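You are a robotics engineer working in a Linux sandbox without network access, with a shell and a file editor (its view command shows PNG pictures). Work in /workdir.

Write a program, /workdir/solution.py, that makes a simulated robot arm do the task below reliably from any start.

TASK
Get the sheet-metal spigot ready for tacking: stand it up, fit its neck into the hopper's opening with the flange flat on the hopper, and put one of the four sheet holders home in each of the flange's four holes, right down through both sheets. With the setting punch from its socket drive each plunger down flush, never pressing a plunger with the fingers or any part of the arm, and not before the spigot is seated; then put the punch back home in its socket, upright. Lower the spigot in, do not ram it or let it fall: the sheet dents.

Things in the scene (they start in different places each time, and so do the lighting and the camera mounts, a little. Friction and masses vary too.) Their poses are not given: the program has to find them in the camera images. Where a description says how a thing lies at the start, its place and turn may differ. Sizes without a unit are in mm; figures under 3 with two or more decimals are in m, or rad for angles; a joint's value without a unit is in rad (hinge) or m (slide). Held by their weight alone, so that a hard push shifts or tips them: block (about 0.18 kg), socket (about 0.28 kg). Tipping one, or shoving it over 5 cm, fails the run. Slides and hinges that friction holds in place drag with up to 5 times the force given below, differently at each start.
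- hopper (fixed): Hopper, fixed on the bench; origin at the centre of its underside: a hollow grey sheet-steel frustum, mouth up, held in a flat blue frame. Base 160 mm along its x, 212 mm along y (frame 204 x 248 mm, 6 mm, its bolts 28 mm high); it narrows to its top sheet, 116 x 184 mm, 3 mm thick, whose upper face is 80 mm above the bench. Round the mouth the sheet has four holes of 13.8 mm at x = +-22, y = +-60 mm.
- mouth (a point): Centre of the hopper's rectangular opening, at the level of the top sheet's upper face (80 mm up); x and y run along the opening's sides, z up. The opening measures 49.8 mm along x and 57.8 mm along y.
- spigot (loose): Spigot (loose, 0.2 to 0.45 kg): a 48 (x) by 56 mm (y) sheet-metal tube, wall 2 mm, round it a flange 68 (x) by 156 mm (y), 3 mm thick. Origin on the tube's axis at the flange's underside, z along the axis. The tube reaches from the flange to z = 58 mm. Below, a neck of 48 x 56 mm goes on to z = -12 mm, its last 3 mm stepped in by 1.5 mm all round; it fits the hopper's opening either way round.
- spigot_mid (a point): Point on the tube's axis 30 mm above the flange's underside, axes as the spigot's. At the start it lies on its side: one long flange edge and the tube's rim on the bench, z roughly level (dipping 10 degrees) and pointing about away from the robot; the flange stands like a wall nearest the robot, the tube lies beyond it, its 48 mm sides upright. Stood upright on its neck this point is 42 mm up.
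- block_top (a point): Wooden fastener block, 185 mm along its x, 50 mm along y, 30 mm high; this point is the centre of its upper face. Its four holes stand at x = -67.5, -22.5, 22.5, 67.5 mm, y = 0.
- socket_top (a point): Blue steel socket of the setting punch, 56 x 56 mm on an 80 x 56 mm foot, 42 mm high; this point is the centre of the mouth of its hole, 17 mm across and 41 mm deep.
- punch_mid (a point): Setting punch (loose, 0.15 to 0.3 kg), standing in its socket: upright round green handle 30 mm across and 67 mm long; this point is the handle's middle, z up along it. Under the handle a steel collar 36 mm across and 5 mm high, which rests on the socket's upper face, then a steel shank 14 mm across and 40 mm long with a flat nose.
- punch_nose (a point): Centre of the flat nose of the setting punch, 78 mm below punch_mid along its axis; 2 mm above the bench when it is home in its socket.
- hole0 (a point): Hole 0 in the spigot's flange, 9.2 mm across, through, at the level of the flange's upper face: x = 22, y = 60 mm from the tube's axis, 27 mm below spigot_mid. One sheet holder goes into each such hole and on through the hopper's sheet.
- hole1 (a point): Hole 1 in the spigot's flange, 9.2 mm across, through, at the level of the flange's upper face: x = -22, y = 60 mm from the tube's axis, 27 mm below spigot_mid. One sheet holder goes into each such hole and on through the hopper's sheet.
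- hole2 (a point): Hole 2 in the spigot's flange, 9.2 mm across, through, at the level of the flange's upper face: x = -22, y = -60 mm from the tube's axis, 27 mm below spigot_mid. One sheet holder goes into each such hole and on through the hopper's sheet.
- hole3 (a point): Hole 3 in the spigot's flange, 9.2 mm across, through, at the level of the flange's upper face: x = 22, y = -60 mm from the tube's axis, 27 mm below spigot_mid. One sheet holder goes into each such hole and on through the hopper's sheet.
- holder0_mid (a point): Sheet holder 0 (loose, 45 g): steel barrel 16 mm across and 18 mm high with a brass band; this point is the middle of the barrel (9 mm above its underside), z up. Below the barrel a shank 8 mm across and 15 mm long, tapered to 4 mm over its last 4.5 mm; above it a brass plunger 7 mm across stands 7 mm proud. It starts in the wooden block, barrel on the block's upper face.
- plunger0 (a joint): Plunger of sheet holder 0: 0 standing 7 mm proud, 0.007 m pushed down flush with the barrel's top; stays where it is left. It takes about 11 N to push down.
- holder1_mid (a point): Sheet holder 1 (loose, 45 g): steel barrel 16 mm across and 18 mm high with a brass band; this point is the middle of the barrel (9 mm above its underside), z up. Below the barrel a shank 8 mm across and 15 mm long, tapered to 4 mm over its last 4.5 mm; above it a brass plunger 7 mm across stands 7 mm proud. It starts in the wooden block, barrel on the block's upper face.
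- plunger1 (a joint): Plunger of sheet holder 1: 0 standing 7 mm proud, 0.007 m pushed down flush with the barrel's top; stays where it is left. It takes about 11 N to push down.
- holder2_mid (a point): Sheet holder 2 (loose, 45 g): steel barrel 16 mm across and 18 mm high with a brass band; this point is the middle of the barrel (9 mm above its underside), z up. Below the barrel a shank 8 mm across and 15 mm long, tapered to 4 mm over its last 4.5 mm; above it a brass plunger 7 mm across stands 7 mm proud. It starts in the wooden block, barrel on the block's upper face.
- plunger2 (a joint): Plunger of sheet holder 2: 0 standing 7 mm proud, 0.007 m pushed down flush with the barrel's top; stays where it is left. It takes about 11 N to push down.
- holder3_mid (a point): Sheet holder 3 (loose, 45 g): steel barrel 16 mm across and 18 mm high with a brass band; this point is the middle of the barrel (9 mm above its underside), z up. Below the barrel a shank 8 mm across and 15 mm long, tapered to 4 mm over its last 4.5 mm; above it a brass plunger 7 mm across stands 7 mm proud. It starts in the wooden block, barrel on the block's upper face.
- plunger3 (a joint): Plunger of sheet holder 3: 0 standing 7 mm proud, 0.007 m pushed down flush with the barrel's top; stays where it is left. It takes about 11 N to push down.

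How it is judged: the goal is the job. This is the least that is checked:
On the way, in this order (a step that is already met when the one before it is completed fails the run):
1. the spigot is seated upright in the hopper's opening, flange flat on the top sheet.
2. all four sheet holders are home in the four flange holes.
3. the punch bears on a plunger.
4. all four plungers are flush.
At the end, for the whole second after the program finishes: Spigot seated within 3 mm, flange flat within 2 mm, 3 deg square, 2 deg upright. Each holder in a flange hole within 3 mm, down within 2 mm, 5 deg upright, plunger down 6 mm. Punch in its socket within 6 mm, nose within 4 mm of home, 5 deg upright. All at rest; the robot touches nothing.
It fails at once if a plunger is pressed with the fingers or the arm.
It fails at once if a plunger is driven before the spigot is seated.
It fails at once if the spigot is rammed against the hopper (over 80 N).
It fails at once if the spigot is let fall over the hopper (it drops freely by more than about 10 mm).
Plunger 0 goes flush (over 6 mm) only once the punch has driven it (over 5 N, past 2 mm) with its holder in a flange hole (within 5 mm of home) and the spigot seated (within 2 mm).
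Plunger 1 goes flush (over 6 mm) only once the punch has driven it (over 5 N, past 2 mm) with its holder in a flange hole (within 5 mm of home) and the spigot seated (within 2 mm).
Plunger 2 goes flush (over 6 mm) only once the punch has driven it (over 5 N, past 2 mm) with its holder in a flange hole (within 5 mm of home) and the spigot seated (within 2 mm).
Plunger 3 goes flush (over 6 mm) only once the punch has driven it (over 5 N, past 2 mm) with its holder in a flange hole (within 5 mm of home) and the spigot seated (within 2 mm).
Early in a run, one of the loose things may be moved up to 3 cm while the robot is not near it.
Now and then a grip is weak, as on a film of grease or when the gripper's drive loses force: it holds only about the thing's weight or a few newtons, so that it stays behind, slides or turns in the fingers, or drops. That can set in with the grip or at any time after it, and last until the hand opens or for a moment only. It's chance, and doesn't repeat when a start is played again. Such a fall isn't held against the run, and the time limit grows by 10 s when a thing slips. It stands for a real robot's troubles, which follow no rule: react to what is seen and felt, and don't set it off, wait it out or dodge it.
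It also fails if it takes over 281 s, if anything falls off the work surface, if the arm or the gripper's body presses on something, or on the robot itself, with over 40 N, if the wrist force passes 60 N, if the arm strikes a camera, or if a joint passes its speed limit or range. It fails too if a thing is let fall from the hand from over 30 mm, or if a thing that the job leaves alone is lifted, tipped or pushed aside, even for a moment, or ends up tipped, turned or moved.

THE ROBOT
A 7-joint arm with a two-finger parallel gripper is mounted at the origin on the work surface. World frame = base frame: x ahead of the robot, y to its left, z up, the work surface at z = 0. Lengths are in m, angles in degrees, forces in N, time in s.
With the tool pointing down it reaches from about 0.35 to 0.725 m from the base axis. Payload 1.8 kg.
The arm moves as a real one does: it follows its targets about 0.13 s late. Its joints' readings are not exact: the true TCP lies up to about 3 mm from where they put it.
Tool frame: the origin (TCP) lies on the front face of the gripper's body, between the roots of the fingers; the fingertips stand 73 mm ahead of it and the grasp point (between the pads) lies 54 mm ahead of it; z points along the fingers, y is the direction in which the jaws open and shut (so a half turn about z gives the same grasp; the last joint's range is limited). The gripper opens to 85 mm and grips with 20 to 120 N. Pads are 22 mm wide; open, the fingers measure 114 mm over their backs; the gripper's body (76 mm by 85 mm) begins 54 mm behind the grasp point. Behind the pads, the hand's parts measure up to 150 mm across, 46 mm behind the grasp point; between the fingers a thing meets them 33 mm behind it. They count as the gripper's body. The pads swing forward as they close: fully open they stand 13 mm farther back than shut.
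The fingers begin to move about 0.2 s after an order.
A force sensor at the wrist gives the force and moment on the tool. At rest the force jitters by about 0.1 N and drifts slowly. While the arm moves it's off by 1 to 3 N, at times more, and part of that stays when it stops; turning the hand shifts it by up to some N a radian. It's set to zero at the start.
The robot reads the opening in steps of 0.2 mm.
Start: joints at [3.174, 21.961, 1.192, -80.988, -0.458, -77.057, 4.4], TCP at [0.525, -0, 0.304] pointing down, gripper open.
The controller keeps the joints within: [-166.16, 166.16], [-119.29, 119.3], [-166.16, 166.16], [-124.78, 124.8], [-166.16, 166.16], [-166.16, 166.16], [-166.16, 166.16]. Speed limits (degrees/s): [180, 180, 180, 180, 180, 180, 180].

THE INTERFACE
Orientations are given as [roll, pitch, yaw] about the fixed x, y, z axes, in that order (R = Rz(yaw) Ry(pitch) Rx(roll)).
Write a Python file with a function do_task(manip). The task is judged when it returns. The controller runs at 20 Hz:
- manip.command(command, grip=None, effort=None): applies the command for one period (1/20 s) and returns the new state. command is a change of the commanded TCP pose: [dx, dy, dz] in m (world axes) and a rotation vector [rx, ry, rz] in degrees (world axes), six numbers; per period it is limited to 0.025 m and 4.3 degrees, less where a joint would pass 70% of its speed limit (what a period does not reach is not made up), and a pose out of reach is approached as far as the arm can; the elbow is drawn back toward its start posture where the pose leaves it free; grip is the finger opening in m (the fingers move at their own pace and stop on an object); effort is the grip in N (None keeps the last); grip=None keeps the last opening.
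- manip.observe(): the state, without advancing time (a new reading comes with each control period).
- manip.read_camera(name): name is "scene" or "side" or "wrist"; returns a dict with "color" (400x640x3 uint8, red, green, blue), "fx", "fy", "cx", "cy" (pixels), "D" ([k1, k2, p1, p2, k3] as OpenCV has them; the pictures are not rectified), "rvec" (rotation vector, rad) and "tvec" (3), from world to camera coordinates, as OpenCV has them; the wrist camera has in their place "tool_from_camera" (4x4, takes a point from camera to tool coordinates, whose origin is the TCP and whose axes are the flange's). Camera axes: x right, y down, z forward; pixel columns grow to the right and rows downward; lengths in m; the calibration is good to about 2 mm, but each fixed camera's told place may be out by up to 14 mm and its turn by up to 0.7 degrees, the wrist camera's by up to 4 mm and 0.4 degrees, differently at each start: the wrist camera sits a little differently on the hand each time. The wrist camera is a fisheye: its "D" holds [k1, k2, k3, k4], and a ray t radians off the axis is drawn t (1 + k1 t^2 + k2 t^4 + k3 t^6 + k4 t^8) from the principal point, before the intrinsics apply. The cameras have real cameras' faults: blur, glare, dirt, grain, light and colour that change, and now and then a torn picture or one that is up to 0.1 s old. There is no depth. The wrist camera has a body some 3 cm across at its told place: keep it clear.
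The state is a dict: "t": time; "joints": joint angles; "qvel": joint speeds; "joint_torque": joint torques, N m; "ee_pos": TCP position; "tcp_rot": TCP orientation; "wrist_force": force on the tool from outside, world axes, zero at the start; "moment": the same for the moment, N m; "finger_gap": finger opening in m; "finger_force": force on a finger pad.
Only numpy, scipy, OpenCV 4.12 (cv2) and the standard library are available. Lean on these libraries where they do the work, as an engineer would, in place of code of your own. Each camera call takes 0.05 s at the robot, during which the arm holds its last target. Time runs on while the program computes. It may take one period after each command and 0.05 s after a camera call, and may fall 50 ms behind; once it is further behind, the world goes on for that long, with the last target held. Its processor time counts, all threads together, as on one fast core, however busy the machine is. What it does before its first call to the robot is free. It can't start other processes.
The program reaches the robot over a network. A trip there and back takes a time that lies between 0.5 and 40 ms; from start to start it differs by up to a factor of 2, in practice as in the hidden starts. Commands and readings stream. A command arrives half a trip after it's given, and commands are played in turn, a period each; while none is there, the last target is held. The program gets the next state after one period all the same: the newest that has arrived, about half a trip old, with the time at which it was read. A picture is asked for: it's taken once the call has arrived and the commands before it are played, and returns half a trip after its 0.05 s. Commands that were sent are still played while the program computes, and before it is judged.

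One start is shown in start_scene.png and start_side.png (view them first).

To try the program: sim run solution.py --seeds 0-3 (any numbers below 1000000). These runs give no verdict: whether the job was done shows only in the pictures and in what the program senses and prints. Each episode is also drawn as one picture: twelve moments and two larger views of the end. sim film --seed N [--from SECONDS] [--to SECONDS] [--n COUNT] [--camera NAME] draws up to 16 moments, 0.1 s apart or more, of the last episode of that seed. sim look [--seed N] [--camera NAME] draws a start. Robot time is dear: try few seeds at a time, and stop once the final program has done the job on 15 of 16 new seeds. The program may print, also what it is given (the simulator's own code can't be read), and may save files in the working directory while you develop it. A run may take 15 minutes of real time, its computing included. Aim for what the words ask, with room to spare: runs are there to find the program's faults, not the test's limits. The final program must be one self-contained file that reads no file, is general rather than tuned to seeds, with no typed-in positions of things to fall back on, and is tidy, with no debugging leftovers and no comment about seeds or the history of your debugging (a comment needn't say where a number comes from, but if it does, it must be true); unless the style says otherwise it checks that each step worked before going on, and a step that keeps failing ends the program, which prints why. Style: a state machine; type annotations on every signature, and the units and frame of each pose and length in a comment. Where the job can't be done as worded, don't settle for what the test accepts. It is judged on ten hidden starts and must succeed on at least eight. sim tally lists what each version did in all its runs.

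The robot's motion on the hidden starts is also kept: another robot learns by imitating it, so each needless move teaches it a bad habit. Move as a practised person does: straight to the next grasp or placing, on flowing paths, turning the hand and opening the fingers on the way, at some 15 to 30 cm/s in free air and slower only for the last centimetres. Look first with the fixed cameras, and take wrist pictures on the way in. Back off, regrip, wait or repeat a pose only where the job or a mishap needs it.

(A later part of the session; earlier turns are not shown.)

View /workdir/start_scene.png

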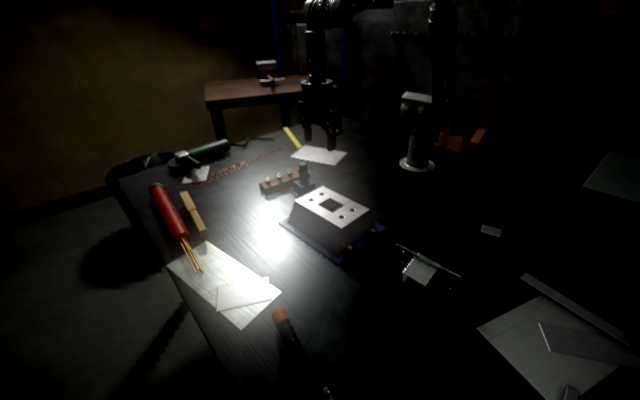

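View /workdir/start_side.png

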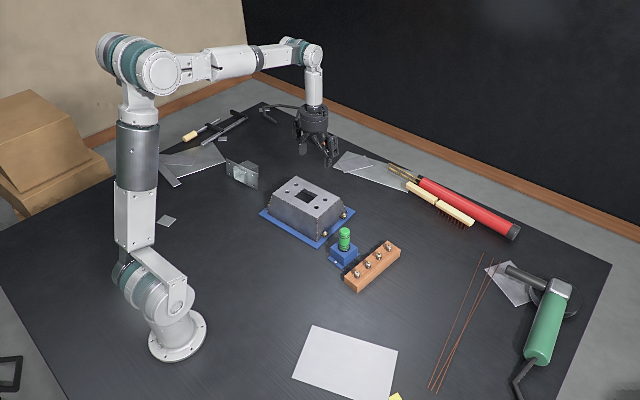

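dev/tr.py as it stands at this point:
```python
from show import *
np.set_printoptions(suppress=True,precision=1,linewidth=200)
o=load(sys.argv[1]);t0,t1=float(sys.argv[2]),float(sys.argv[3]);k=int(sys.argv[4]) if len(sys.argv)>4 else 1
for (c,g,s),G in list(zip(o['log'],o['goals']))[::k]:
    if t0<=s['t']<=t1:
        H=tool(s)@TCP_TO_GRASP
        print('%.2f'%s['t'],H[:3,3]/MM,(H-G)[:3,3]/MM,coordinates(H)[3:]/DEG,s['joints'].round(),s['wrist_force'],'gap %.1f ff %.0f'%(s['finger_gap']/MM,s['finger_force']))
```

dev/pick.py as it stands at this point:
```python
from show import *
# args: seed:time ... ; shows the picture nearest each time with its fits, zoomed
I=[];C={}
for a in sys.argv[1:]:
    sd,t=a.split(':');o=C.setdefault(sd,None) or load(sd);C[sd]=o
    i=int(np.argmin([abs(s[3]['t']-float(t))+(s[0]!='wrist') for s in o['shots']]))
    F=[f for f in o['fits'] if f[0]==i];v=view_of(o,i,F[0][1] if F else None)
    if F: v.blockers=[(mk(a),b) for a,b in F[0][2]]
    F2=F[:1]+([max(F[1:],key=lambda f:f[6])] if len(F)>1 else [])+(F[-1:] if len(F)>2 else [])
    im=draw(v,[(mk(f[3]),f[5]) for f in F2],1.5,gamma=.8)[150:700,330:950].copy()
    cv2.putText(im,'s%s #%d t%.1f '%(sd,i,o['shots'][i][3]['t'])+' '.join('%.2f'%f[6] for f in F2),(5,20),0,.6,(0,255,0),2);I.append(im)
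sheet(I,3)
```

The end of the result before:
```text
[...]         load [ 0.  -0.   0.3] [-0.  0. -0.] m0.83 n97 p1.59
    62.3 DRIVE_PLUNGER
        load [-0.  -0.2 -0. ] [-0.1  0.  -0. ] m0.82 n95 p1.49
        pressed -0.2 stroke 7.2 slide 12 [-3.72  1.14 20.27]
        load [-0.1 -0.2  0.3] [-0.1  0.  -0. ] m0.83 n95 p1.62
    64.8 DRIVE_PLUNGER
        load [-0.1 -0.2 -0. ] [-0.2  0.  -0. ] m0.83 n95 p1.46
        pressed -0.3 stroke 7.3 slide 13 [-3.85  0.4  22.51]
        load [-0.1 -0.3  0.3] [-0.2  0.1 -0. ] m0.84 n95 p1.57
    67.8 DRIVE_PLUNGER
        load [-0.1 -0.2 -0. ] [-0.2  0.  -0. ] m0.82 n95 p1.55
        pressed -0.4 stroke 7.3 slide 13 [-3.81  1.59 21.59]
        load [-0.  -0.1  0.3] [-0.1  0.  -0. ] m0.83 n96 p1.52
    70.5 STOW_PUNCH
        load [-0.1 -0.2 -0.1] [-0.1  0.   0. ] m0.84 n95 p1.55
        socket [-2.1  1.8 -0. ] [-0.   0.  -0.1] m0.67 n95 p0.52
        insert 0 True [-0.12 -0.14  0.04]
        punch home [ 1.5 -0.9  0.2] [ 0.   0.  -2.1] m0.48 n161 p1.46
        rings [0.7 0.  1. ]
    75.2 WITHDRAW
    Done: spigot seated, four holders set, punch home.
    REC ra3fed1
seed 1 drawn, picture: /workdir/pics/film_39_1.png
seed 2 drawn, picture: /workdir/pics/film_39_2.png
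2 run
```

```bash
cd /workdir/dev; python3 tr.py 1 10.9 12.3 | cut -c1-170 | awk -F']' '{print $1"]"$2"]"$5"]"$6}'; python3 tr.py 1 71.6 72.7 | awk -F']' '{print $1"]"$2"]"$5"]"$6}'; python3 tr.py 1 18.5 27 3 | awk -F']' '{print $1"]"$2"]"$3"]"$5"]"$6}'; python3 pick.py 1:43.7 1:42.2 1:44.3 1:4.7 1:9.3 1:19.7
```

View /workdir/m.png

View /workdir/pics/film_39_2.png

```text
10.90 [557.1 318.3  47.7] [-0.3  0.5 -0.3] [-2.2 -0.3  0.3] gap 81.6 ff 0
10.95 [557.1 318.5  47.7] [-0.3  0.7 -0.3] [-2.2 -0.2  0.1] gap 75.0 ff 0
11.00 [557.1 318.4  47.8] [-0.3  0.6 -0.2] [-2.3 -0.6  0. ] gap 68.2 ff 0
11.05 [557.3 318.2  47.9] [-0.1  0.4 -0.1] [-2.4 -0.3  0.1] gap 61.1 ff 0
11.10 [557.7 318.2  48.7] [0.3 0.4 0.7] [-3.1  0.1  4.6] gap 54.9 ff 99
11.15 [557.9 318.4  48.5] [0.5 0.6 0.5] [-2.1 -0.4 -1.1] gap 54.9 ff 100
11.27 [557.3 318.3  48.5] [-0.1  0.5  0.2] [-2.6 -0.4 -0.9] gap 54.9 ff 100
11.32 [557.3 318.4  48.5] [-0.1  0.5 -0.4] [-2.5 -0.4 -1.1] gap 54.9 ff 99
11.37 [557.3 318.4  48.4] [-0.2  0.6 -1.5] [-2.2 -0.5 -2.2] gap 55.6 ff 41
11.42 [557.2 318.4  48.6] [-0.2  0.6 -2.8] [-2.1  0.  -1.1] gap 55.9 ff 11
11.47 [557.2 318.1  48.9] [-0.2  0.3 -5. ] [-1.7 -0.3 -1. ] gap 55.9 ff 8
11.52 [556.9 318.1  49.6] [-0.5  0.3 -8. ] [-1.9 -0.5 -1.2] gap 55.9 ff 8
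11.57 [556.8 318.   51.4] [ -0.7   0.2 -10.9] [-2.3 -0.2 -1.3] gap 55.9 ff 8
11.62 [556.9 317.9  54.4] [ -0.6   0.3 -13.1] [-2.9 -0.3 -1.2] gap 55.9 ff 7
11.67 [556.9 317.8  58.5] [ -0.7   0.6 -14.4] [-2.9 -0.9 -1.1] gap 55.9 ff 6
11.72 [557.  317.6  63.3] [ -1.    1.4 -15.1] [-2.4 -1.2 -0.4] gap 55.9 ff 5
11.77 [557.  317.6  68.6] [ -1.4   2.8 -15.3] [-2.4 -0.4 -0.3] gap 55.9 ff 6
11.82 [557.1 317.5  74. ] [ -2.1   4.9 -15.4] [-2.   0.2 -0.6] gap 55.7 ff 8
11.87 [557.3 317.1  79.7] [ -2.9   7.5 -15.3] [-2.5  0.  -0.2] gap 55.6 ff 8
11.92 [557.1 316.7  85.2] [ -4.5  10.8 -15.3] [-2.9  1.1  0.4] gap 52.0 ff 0
11.97 [558.3 313.6  90.9] [ -4.8  12.4 -15.2] [-1.8 -1.   0. ] gap 44.2 ff 0
12.02 [559.9 309.7  96.5] [ -5.1  14.1 -15. ] [-1.  -0.8 -0.3] gap 36.5 ff 0
12.07 [561.5 305.3 102. ] [ -5.7  16.2 -14.9] [-1.9  0.3 -0.5] gap 28.5 ff 0
12.12 [563.  300.6 107.5] [ -6.7  18.7 -14.8] [-2.   0.6 -0.7] gap 20.6 ff 0
12.17 [564.9 295.  113. ] [ -7.5  21.  -14.7] [-2.3  0.8 -0.5] gap 12.5 ff 0
12.22 [567.2 288.4 118.4] [ -7.3  20.8 -13.5] [-1.7  0.1  0.9] gap 4.5 ff 0
12.27 [569.9 281.  123.7] [ -6.3  18.1 -11.3] [-2.   0.6 -0.4] gap 0.2 ff 0
71.60 [657.6 -44.  199.9] [ 0.  -0.5  5.3] [-3.   0.3 -1.5] gap 27.7 ff 118
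71.65 [657.7 -43.9 198.6] [ 0.1 -0.3  5.2] [-2.6 -0.1 -1.6] gap 27.7 ff 118
71.70 [657.6 -43.6 197.1] [ 0.  -0.   4.8] [-2.9 -0.3 -1.6] gap 27.7 ff 118
71.75 [657.6 -43.5 195.6] [0.  0.1 4.3] [-2.9 -0.  -1.6] gap 27.7 ff 118
71.80 [657.6 -43.4 194.1] [0.  0.2 4. ] [-3.2  0.2  0.8] gap 27.7 ff 118
71.85 [658.  -43.7 194.1] [ 0.4 -0.1  5.1] [-3.4  0.2  3.3] gap 27.7 ff 119
71.90 [658.1 -43.7 194. ] [ 0.5 -0.1  6. ] [-4.5  0.5  6.8] gap 27.7 ff 119
71.95 [658.3 -43.5 193.9] [0.7 0.1 7. ] [-4.9  0.7  9.7] gap 27.7 ff 119
72.00 [658.4 -43.2 193.6] [0.9 0.4 7.9] [-5.3  0.3 10.4] gap 27.7 ff 119
72.05 [658.6 -42.8 192.9] [1.1 0.8 8.3] [-5.1  0.6 10.6] gap 27.7 ff 119
72.10 [658.7 -43.1 192. ] [1.2 0.5 8.4] [-5.3  0.1 11.1] gap 27.7 ff 119
72.15 [658.6 -43.2 190.9] [1.2 0.4 8.5] [-5.3  0.2 10.8] gap 27.7 ff 119
72.20 [658.6 -43.1 189.8] [1.2 0.5 8.5] [-5.4  0.3 10.6] gap 27.7 ff 119
72.25 [658.6 -43.1 188.7] [1.2 0.5 8.5] [-5.2  0.4 10.9] gap 27.7 ff 119
72.30 [658.5 -43.1 187.6] [1.2 0.5 8.5] [-5.2  0.4 10.5] gap 27.7 ff 119
72.35 [658.5 -43.1 187. ] [1.3 0.5 8.9] [-5.5  0.5 13.8] gap 27.7 ff 120
72.40 [658.7 -43.2 186.9] [1.5 0.4 9.9] [-6.5  0.8 17.4] gap 27.7 ff 120
72.45 [659.2 -43.7 186. ] [ 2.1 -0.1 10.1] [-5.2  0.3 11.5] gap 27.7 ff 120
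72.50 [659.4 -44.5 184.1] [ 2.4 -0.9  9.4] [-4.2  0.3 13.6] gap 27.7 ff 121
72.55 [659.4 -44.7 184. ] [ 2.3 -1.1 -0.1] [-4.9  0.7 17.8] gap 27.7 ff 122
72.67 [659.3 -44.2 184.2] [ 2.2 -0.6 -0.2] [-3.  -0.   9.2] gap 27.7 ff 121
18.63 [664.2  17.5 187.7] [ 2.7 -3.9 16.8] [15.4 -0.7 -0.3] [ 1.8  0.4 -2.5] gap 54.9 ff 101
18.78 [661.4  22.3 171.8] [-0.1  0.9 10.3] [15.8 -0.1  0.2] [-0.6  1.  -2.9] gap 54.9 ff 101
19.08 [662.   23.7 161.9] [0.5 2.3 1. ] [16.  -0.2 -0.1] [ 0.8  0.2 -3.2] gap 54.9 ff 101
19.23 [662.   19.5 160.3] [ 0.4 -1.1  8.7] [15.5 -0.2 -0. ] [ 1.   0.4 -2.6] gap 54.9 ff 101
19.38 [661.8  17.9 150.3] [ 0.2 -2.4  9.6] [15.4 -0.1 -0.1] [ 1.   0.1 -3. ] gap 54.9 ff 101
19.53 [661.3  20.7 140.6] [-0.3  0.4  1.2] [15.6  0.   0.1] [ 0.7  0.1 -3.8] gap 54.9 ff 101
19.82 [661.5  23.3 139.3] [-0.1  3.2  2.1] [15.7 -0.1  0.1] [ 0.7  0.8 -3. ] gap 54.9 ff 101
19.98 [661.8  20.1 136.8] [-0.   0.4  3.3] [15.6 -0.1 -0.1] [ 0.4  0.4 -2.9] gap 54.9 ff 101
20.12 [661.8  17.9 133.1] [ 0.  -1.8  2.7] [15.5 -0.  -0. ] [ 0.4  0.7 -2.9] gap 54.9 ff 101
20.27 [661.8  16.7 130.7] [-0.  -3.1  0.2] [15.4 -0.  -0.1] [ 0.6  0.4 -3.3] gap 54.9 ff 101
20.43 [661.5  19.3 130.1] [-0.3 -0.4 -0.3] [15.5 -0.   0.1] [ 1.   1.  -3.5] gap 54.9 ff 101
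20.57 [661.1  21.1 129.9] [-0.7  1.3 -0.6] [15.7  0.   0. ] [ 0.6  0.4 -3.1] gap 54.9 ff 101
20.73 [660.8  22.1 129.5] [-1.   2.4 -0.9] [15.8  0.1  0. ] [ 0.6  0.2 -2.9] gap 54.9 ff 101
20.88 [660.5  21.3 129.2] [-1.3  1.6 -1.3] [15.8  0.1  0. ] [ 0.3  0.1 -3.3] gap 54.9 ff 101
21.02 [660.7  19.4 129.5] [-1.1 -0.4 -1. ] [15.6  0.1  0. ] [ 0.7  0.8 -3.1] gap 54.9 ff 101
21.18 [661.3  18.1 130. ] [-0.5 -1.6 -0.5] [15.5  0.   0. ] [ 0.7  0.7 -3.4] gap 54.9 ff 101
21.32 [661.7  17.6 130.2] [-0.1 -2.2 -0.3] [15.4 -0.  -0. ] [ 0.6  0.7 -3.2] gap 54.9 ff 101
21.48 [661.7  18.7 130.3] [-0.1 -1.1 -0.2] [15.5 -0.1  0. ] [ 0.6  0.8 -3.1] gap 54.9 ff 101
21.62 [661.7  20.  130.3] [-0.1  0.3 -0.2] [15.6 -0.1  0. ] [ 0.6  0.4 -3.2] gap 54.9 ff 101
21.77 [662.   20.7 130. ] [0.2 1.  2.5] [15.7 -0.1 -0. ] [ 0.7  0.5 -3. ] gap 54.9 ff 101
21.93 [663.2  20.8 128.3] [1.4 1.1 3.9] [15.7 -0.3 -0. ] [ 0.4  0.4 -3.2] gap 54.9 ff 101
22.07 [663.7  20.1 125.8] [1.9 0.4 4.3] [15.6 -0.3 -0.1] [ 1.1  0.5 -2.9] gap 54.9 ff 101
22.30 [663.8  20.1 125.2] [2.  0.3 0. ] [15.8 -0.4 -0.3] [-0.9  0.4  8.9] gap 54.9 ff 102
22.45 [663.8  20.  125.2] [ 2.   0.3 -3.9] [15.8 -0.4 -0.3] [0.  0.5 7.5] gap 54.9 ff 102
22.60 [661.1  19.9 125. ] [ -0.7   0.2 -10. ] [15.5  0.2 -0.1] [ 2.2  0.2 -5.1] gap 54.9 ff 101
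22.75 [660.3  19.1 129.4] [-1.8 -0.7 -6.1] [15.6  0.3  0.2] [ 0.8  0.3 -3.3] gap 54.9 ff 101
22.90 [661.5  18.2 132.8] [-1.4 -1.8 -1.7] [15.5  0.1  0.1] [ 0.8  0.7 -3. ] gap 54.9 ff 101
23.05 [662.2  19.3 133.6] [-0.7 -0.7  2.2] [15.6  0.   0.1] [ 0.4  0.8 -3.5] gap 54.9 ff 101
23.20 [662.8  20.3 133.8] [-0.1  0.3  3.3] [15.7 -0.1 -0. ] [ 0.9  0.6 -3.1] gap 54.9 ff 101
23.35 [663.9  21.  133.8] [1.  0.9 3.3] [15.7 -0.3 -0.1] [ 0.4  0.4 -2.9] gap 54.9 ff 101
23.50 [664.   20.8 133.4] [1.1 0.8 2.9] [15.6 -0.3 -0.1] [ 0.7  0.4 -3.1] gap 54.9 ff 101
23.65 [663.2  20.4 131.7] [0.3 0.3 1.2] [15.6 -0.2 -0. ] [ 0.2  0.6 -3.1] gap 54.9 ff 101
23.80 [663.1  19.8 130.8] [ 0.2 -0.2  2.3] [15.6 -0.1 -0. ] [ 0.7  0.4 -2.9] gap 54.9 ff 101
23.95 [663.   20.1 128.3] [0.1 0.  2.8] [15.6 -0.1  0. ] [ 0.7  1.1 -3. ] gap 54.9 ff 101
24.10 [662.9  20.1 125.4] [0.  0.  2.9] [15.6 -0.1 -0. ] [-0.6  0.6  0.6] gap 54.9 ff 101
24.32 [664.   19.8 125.2] [ 1.1 -0.2 -0. ] [15.7 -0.3 -0.2] [-1.8  0.5  7.9] gap 54.9 ff 101
24.47 [664.   19.8 125.2] [ 1.  -0.2 -3.9] [15.7 -0.3 -0.2] [-0.1  0.7  7.1] gap 54.9 ff 102
24.62 [662.5  20.1 125.5] [-0.4  0.1 -9.5] [15.3  0.1 -0. ] [ 1.   0.6 -2.8] gap 54.9 ff 101
24.77 [660.6  20.1 128.7] [-1.6  0.3 -6.8] [15.7  0.5  0.1] [ 1.3  0.3 -3.5] gap 54.9 ff 101
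24.92 [662.2  20.5 132.9] [ 1.6  1.  -1.6] [15.7 -0.   0.1] [ 0.8  0.8 -3.6] gap 54.9 ff 101
25.07 [662.3  19.8 135. ] [1.6 0.4 3.6] [15.6 -0.2 -0. ] [ 0.9  0.4 -2.7] gap 54.9 ff 101
25.22 [661.3  19.6 132.7] [0.6 0.2 2.2] [15.6 -0.2 -0. ] [ 0.7  0.7 -3. ] gap 54.9 ff 101
25.37 [660.9  19.5 131.8] [0.3 0.1 3.4] [15.6 -0.2 -0. ] [ 0.6  0.7 -3. ] gap 54.9 ff 101
25.52 [661.   19.5 130.6] [0.3 0.1 5.1] [15.6 -0.3 -0. ] [ 0.6  0.7 -3.3] gap 54.9 ff 101
25.67 [660.9  19.4 127.2] [ 0.2 -0.   4.7] [15.6 -0.2 -0. ] [ 0.9  0.5 -3.1] gap 54.9 ff 101
25.82 [660.9  19.5 125.2] [0.2 0.1 5.3] [15.4 -0.2 -0.2] [-1.2  0.7  0.4] gap 54.9 ff 101
25.97 [660.9  19.7 119.5] [0.3 0.3 2. ] [15.5 -0.2  0.1] [ 0.3  0.6 -2.7] gap 54.9 ff 101
26.12 [661.2  18.6 116.9] [ 0.5 -0.8  2.5] [15.5 -0.2  0. ] [ 1.2  0.5 -3.1] gap 54.9 ff 101
26.27 [661.3  18.5 116.5] [ 0.7 -0.9  4. ] [15.4 -0.2 -0.1] [1.4 0.6 4.9] gap 54.9 ff 101
26.42 [661.3  18.5 116.4] [ 0.7 -0.9  4. ] [15.4 -0.2 -0.1] [0.9 0.5 8.5] gap 54.9 ff 102
26.57 [660.2  18.6 113. ] [-0.4 -0.8  0.5] [15.5  0.  -0. ] [ 0.5  0.7 -1. ] gap 65.6 ff 0
```

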